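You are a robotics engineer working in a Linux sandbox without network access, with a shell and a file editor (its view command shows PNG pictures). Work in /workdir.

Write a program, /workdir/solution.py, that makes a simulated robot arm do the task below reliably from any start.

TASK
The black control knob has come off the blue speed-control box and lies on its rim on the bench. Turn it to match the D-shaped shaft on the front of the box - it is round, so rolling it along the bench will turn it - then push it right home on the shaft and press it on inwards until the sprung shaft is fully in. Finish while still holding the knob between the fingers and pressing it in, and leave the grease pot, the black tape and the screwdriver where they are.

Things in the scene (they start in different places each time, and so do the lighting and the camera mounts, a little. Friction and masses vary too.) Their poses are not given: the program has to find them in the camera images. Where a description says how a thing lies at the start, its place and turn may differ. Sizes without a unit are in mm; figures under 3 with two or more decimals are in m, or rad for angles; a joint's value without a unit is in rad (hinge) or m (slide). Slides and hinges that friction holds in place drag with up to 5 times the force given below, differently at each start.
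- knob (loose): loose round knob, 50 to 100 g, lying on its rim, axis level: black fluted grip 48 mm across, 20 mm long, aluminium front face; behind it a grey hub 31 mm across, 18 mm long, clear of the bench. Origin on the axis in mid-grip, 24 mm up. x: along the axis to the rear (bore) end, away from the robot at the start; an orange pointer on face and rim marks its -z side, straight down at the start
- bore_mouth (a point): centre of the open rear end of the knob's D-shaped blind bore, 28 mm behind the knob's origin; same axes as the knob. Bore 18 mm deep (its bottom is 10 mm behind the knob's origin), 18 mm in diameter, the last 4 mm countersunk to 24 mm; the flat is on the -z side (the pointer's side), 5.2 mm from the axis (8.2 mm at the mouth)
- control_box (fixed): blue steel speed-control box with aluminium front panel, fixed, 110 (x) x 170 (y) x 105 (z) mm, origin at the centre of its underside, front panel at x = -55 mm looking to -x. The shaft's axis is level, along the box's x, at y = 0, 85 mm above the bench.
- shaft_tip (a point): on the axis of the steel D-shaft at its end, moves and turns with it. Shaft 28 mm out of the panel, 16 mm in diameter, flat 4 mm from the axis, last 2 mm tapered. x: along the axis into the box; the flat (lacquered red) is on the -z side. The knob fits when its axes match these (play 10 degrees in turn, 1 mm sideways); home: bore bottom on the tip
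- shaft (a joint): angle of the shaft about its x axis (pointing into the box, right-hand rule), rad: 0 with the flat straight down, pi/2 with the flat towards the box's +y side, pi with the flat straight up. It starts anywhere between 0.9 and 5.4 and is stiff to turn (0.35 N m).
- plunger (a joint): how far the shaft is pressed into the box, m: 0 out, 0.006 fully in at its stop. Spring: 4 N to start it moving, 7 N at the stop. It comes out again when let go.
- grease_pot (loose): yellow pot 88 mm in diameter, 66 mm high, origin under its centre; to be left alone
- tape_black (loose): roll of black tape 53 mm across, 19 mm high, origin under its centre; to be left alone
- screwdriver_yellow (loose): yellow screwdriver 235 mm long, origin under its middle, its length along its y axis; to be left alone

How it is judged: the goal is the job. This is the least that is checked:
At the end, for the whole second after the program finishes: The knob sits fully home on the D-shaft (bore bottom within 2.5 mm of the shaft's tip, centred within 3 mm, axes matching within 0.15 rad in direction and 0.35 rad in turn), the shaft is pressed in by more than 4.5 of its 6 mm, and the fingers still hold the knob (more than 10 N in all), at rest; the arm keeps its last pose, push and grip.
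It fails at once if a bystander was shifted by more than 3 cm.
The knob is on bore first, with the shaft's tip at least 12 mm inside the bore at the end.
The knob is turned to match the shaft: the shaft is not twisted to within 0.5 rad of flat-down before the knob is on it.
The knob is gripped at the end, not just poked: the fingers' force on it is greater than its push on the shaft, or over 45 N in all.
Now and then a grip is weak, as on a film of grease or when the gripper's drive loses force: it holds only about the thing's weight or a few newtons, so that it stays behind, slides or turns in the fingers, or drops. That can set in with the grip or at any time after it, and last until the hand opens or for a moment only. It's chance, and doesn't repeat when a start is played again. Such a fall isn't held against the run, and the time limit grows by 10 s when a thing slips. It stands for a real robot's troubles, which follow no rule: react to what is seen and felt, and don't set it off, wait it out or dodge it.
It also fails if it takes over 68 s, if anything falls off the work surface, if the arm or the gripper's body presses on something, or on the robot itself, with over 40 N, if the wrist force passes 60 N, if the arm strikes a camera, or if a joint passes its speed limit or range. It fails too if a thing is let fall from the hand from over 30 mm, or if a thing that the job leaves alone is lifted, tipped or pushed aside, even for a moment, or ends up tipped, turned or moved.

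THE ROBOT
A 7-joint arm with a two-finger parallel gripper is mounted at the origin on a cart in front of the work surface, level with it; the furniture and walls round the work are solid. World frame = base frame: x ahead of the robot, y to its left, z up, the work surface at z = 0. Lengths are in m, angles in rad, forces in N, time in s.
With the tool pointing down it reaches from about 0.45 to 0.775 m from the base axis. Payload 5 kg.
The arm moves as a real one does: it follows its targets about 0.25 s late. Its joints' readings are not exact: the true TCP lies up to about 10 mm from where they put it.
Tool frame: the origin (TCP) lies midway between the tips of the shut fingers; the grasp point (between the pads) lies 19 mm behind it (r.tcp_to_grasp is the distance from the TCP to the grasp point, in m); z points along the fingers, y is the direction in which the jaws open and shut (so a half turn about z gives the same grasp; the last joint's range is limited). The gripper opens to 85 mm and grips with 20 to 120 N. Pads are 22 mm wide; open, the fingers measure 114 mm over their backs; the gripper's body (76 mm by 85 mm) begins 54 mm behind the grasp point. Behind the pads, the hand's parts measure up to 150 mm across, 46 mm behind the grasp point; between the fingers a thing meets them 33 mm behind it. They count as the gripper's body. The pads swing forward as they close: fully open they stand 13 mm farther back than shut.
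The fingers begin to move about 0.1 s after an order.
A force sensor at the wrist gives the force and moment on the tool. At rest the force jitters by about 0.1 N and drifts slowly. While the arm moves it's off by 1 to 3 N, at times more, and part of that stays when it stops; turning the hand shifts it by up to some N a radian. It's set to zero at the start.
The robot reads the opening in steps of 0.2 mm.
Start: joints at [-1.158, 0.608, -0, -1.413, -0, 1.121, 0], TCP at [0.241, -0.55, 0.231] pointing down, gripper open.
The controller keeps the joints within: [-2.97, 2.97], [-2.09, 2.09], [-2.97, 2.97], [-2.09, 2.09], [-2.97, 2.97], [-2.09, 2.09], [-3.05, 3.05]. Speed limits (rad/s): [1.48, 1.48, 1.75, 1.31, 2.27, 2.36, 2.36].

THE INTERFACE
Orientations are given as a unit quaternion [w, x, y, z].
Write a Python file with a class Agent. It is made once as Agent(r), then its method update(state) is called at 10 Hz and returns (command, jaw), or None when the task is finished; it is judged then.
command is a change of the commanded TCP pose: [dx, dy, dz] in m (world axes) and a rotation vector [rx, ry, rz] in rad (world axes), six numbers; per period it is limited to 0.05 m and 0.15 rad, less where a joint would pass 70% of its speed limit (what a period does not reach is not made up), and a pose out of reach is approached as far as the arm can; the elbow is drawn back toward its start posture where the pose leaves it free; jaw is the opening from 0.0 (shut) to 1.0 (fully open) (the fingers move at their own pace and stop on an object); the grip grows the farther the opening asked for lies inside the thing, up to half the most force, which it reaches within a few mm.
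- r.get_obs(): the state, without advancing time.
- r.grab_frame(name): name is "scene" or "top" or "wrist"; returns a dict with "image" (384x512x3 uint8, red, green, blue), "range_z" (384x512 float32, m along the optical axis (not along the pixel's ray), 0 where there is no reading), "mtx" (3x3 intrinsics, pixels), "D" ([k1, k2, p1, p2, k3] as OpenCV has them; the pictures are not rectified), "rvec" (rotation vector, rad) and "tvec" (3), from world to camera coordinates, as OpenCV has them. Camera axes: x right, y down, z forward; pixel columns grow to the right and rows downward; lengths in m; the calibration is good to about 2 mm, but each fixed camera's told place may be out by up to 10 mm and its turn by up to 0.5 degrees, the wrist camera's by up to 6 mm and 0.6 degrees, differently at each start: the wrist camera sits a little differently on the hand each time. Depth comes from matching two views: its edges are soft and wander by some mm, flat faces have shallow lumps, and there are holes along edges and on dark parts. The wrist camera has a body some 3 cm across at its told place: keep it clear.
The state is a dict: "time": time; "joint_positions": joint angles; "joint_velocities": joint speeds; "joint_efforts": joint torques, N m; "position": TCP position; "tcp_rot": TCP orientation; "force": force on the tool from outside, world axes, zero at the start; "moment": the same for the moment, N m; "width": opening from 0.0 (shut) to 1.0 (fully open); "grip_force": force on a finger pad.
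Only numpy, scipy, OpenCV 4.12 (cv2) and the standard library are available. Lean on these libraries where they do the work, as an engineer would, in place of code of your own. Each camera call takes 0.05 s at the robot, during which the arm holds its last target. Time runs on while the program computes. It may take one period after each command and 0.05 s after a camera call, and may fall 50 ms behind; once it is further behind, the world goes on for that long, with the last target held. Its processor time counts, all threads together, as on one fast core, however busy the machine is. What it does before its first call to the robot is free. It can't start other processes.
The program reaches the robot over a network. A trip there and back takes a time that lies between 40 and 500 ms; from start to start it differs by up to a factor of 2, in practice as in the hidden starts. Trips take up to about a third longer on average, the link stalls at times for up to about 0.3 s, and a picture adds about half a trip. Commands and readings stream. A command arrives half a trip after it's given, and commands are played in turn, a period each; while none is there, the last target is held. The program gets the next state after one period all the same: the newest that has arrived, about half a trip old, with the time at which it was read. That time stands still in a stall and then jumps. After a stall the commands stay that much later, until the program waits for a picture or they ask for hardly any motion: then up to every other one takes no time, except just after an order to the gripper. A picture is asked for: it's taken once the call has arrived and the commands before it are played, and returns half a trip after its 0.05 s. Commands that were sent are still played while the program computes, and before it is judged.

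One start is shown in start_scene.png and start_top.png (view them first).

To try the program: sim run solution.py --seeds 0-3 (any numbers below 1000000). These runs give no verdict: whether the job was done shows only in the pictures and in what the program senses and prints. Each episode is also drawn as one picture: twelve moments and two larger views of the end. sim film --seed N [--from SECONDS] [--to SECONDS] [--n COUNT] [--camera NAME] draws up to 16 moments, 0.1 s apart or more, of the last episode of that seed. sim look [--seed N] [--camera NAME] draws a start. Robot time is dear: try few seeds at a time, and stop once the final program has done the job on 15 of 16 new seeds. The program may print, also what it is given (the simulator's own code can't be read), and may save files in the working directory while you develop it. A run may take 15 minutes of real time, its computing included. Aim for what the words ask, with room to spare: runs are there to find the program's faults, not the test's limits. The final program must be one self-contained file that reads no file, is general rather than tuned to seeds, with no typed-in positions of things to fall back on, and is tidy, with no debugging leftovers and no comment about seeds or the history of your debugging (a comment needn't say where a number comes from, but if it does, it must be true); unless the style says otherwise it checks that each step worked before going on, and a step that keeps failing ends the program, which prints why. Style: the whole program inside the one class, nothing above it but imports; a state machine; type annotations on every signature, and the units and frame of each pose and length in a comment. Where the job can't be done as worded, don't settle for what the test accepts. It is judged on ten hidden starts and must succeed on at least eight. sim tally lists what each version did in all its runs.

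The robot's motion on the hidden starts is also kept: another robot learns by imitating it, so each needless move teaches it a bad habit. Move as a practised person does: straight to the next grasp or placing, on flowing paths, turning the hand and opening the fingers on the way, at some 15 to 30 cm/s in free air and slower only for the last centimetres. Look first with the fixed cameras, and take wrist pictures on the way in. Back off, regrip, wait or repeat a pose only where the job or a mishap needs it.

View /workdir/start_scene.png

View /workdir/start_top.png

```bash
cd /workdir; ls -la; sim --help; sim run --help; sim look --help; sim film --help; nproc; python3 -c "import matplotlib" ; python3 --version
```

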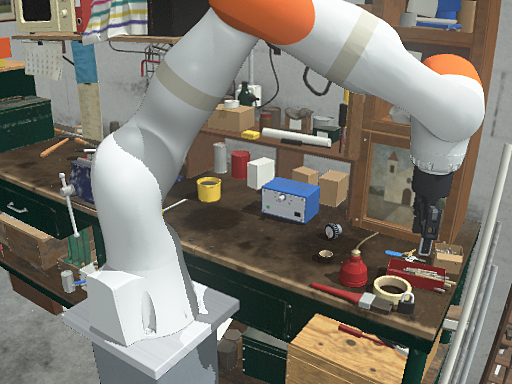

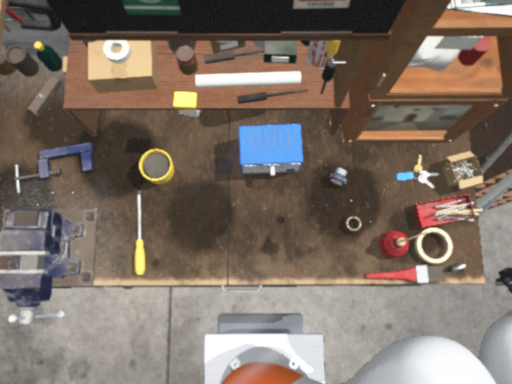

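```text
total 644
drwxr-xr-x  3 agent agent   4096 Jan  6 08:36 .
drwxr-xr-x 23 root  root    4096 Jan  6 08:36 ..
drwxr-xr-x  2 agent agent   4096 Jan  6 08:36 pics
-rw-r--r--  1 agent agent 342000 Jan  1  1970 start_scene.png
-rw-r--r--  1 agent agent 301052 Jan  1  1970 start_top.png
usage: sim [-h] {run,look,film,tally} ...

positional arguments:
  {run,look,film,tally}

options:
  -h, --help            show this help message and exit
usage: sim run [-h] [--seeds SEEDS] [--film] program

positional arguments:
  program

options:
  -h, --help     show this help message and exit
  --seeds SEEDS
  --film
usage: sim look [-h] [--seed SEED] [--camera CAMERA]

options:
  -h, --help       show this help message and exit
  --seed SEED
  --camera CAMERA
usage: sim film [-h] [--seed SEED] [--from START] [--to STOP] [--n N]
                [--camera CAMERA]

options:
  -h, --help       show this help message and exit
  --seed SEED
  --from START
  --to STOP
  --n N
  --camera CAMERA
4
Python 3.13.15
Traceback (most recent call last):
  File "<string>", line 1, in <module>
    import matplotlib
ModuleNotFoundError: No module named 'matplotlib'
```

```bash
cd /workdir; for s in 1 2 3; do sim look --seed $s; done; sim look --seed 1 --camera wrist; ls pics
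cat > cap.py <<'E'
import numpy as np, pickle, time
class Agent:
    def __init__(s, r):
        s.r=r
        print([a for a in dir(r) if not a.startswith('_')], r.tcp_to_grasp)
    def update(s, st):
        print(st)
        d={}
        for n in ('top','scene','wrist'):
            d[n]=s.r.grab_frame(n); print(n, s.r.get_obs()['time'], {k:v for k,v in d[n].items() if k not in('image','range_z')})
        d['st']=st
        import os
        os.makedirs('cap',exist_ok=True)
        pickle.dump(d,open('cap/s%d.pkl'%len(os.listdir('cap')),'wb'))
        return None
E
sim run cap.py --seeds 0
```

```text
picture: /workdir/pics/look_1.png
picture: /workdir/pics/look_2.png
picture: /workdir/pics/look_3.png
picture: /workdir/pics/look_4.png
look_1.png
look_2.png
look_3.png
look_4.png
seed 0: ran (2.11 s)
  peaks (forces smoothed over 0.04 s; joint_speed as a share of its limit): {'wrist_N': 0.04, 'joint_speed': 0.0}
  printed:
    ['PlanningError', 'get_obs', 'grab_frame', 'tcp_to_grasp'] 0.0187
    {'time': 0.0, 'joint_positions': array([-1.15802500e+00,  6.07786294e-01,  4.80140214e-05, -1.41319003e+00,
           -8.75594136e-08,  1.12053471e+00,  4.72233595e-05]), 'joint_velocities': array([-0.00352319, -0.00190598, -0.00335229, -0.00068761,  0.00200209,
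            0.00599113,  0.0003953 ]), 'joint_efforts': array([-6.76512614e-02, -5.83669830e+01, -5.01813767e-01,  2.36953848e+01,
           -6.42995683e-01,  5.09793564e-02,  6.53660759e-02]), 'position': array([ 0.24072   , -0.54960916,  0.23133291]), 'tcp_rot': array([ 1.08868779e-05,  8.37001290e-01, -5.47200913e-01,  4.16375071e-05]), 'force': array([0., 0., 0.]), 'moment': array([-0.00165816, -0.00107256, -0.00249413]), 'grip_force': 0.0, 'width': 1.0003747072599531}
    top 0.1833 {'mtx': array([[482.49291982,   0.        , 256.34317508],
           [  0.        , 482.49291982, 184.62919809],
           [  0.        ,   0.        ,   1.        ]]), 'D': array([0.01626814, 0.        , 0.        , 0.        , 0.        ]), 'rvec': array([ 2.10359183, -2.11857231,  0.2245264 ]), 'tvec': array([0.05152077, 0.54601277, 1.28001265])}
    scene 0.4667 {'mtx': array([[462.23671541,   0.        , 254.8615476 ],
           [  0.        , 462.23671541, 197.75840755],
           [  0.        ,   0.        ,   1.        ]]), 'D': array([-0.15591498,  0.        ,  0.        ,  0.        ,  0.        ]), 'rvec': array([ 1.76920017, -1.00802411,  0.61774043]), 'tvec': array([-0.2576527 ,  0.25798931,  1.08788825])}
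    wrist 0.7167 {'mtx': array([[418.31617234,   0.        , 258.10673423],
           [  0.        , 418.31617234, 189.36702963],
           [  0.        ,   0.        ,   1.        ]]), 'D': array([0.03389848, 0.        , 0.        , 0.        , 0.        ]), 'rvec': array([-0.62504918,  2.98058021,  0.45616312]), 'tvec': array([0.01093676, 0.53442096, 0.55890673])}
1 run
```

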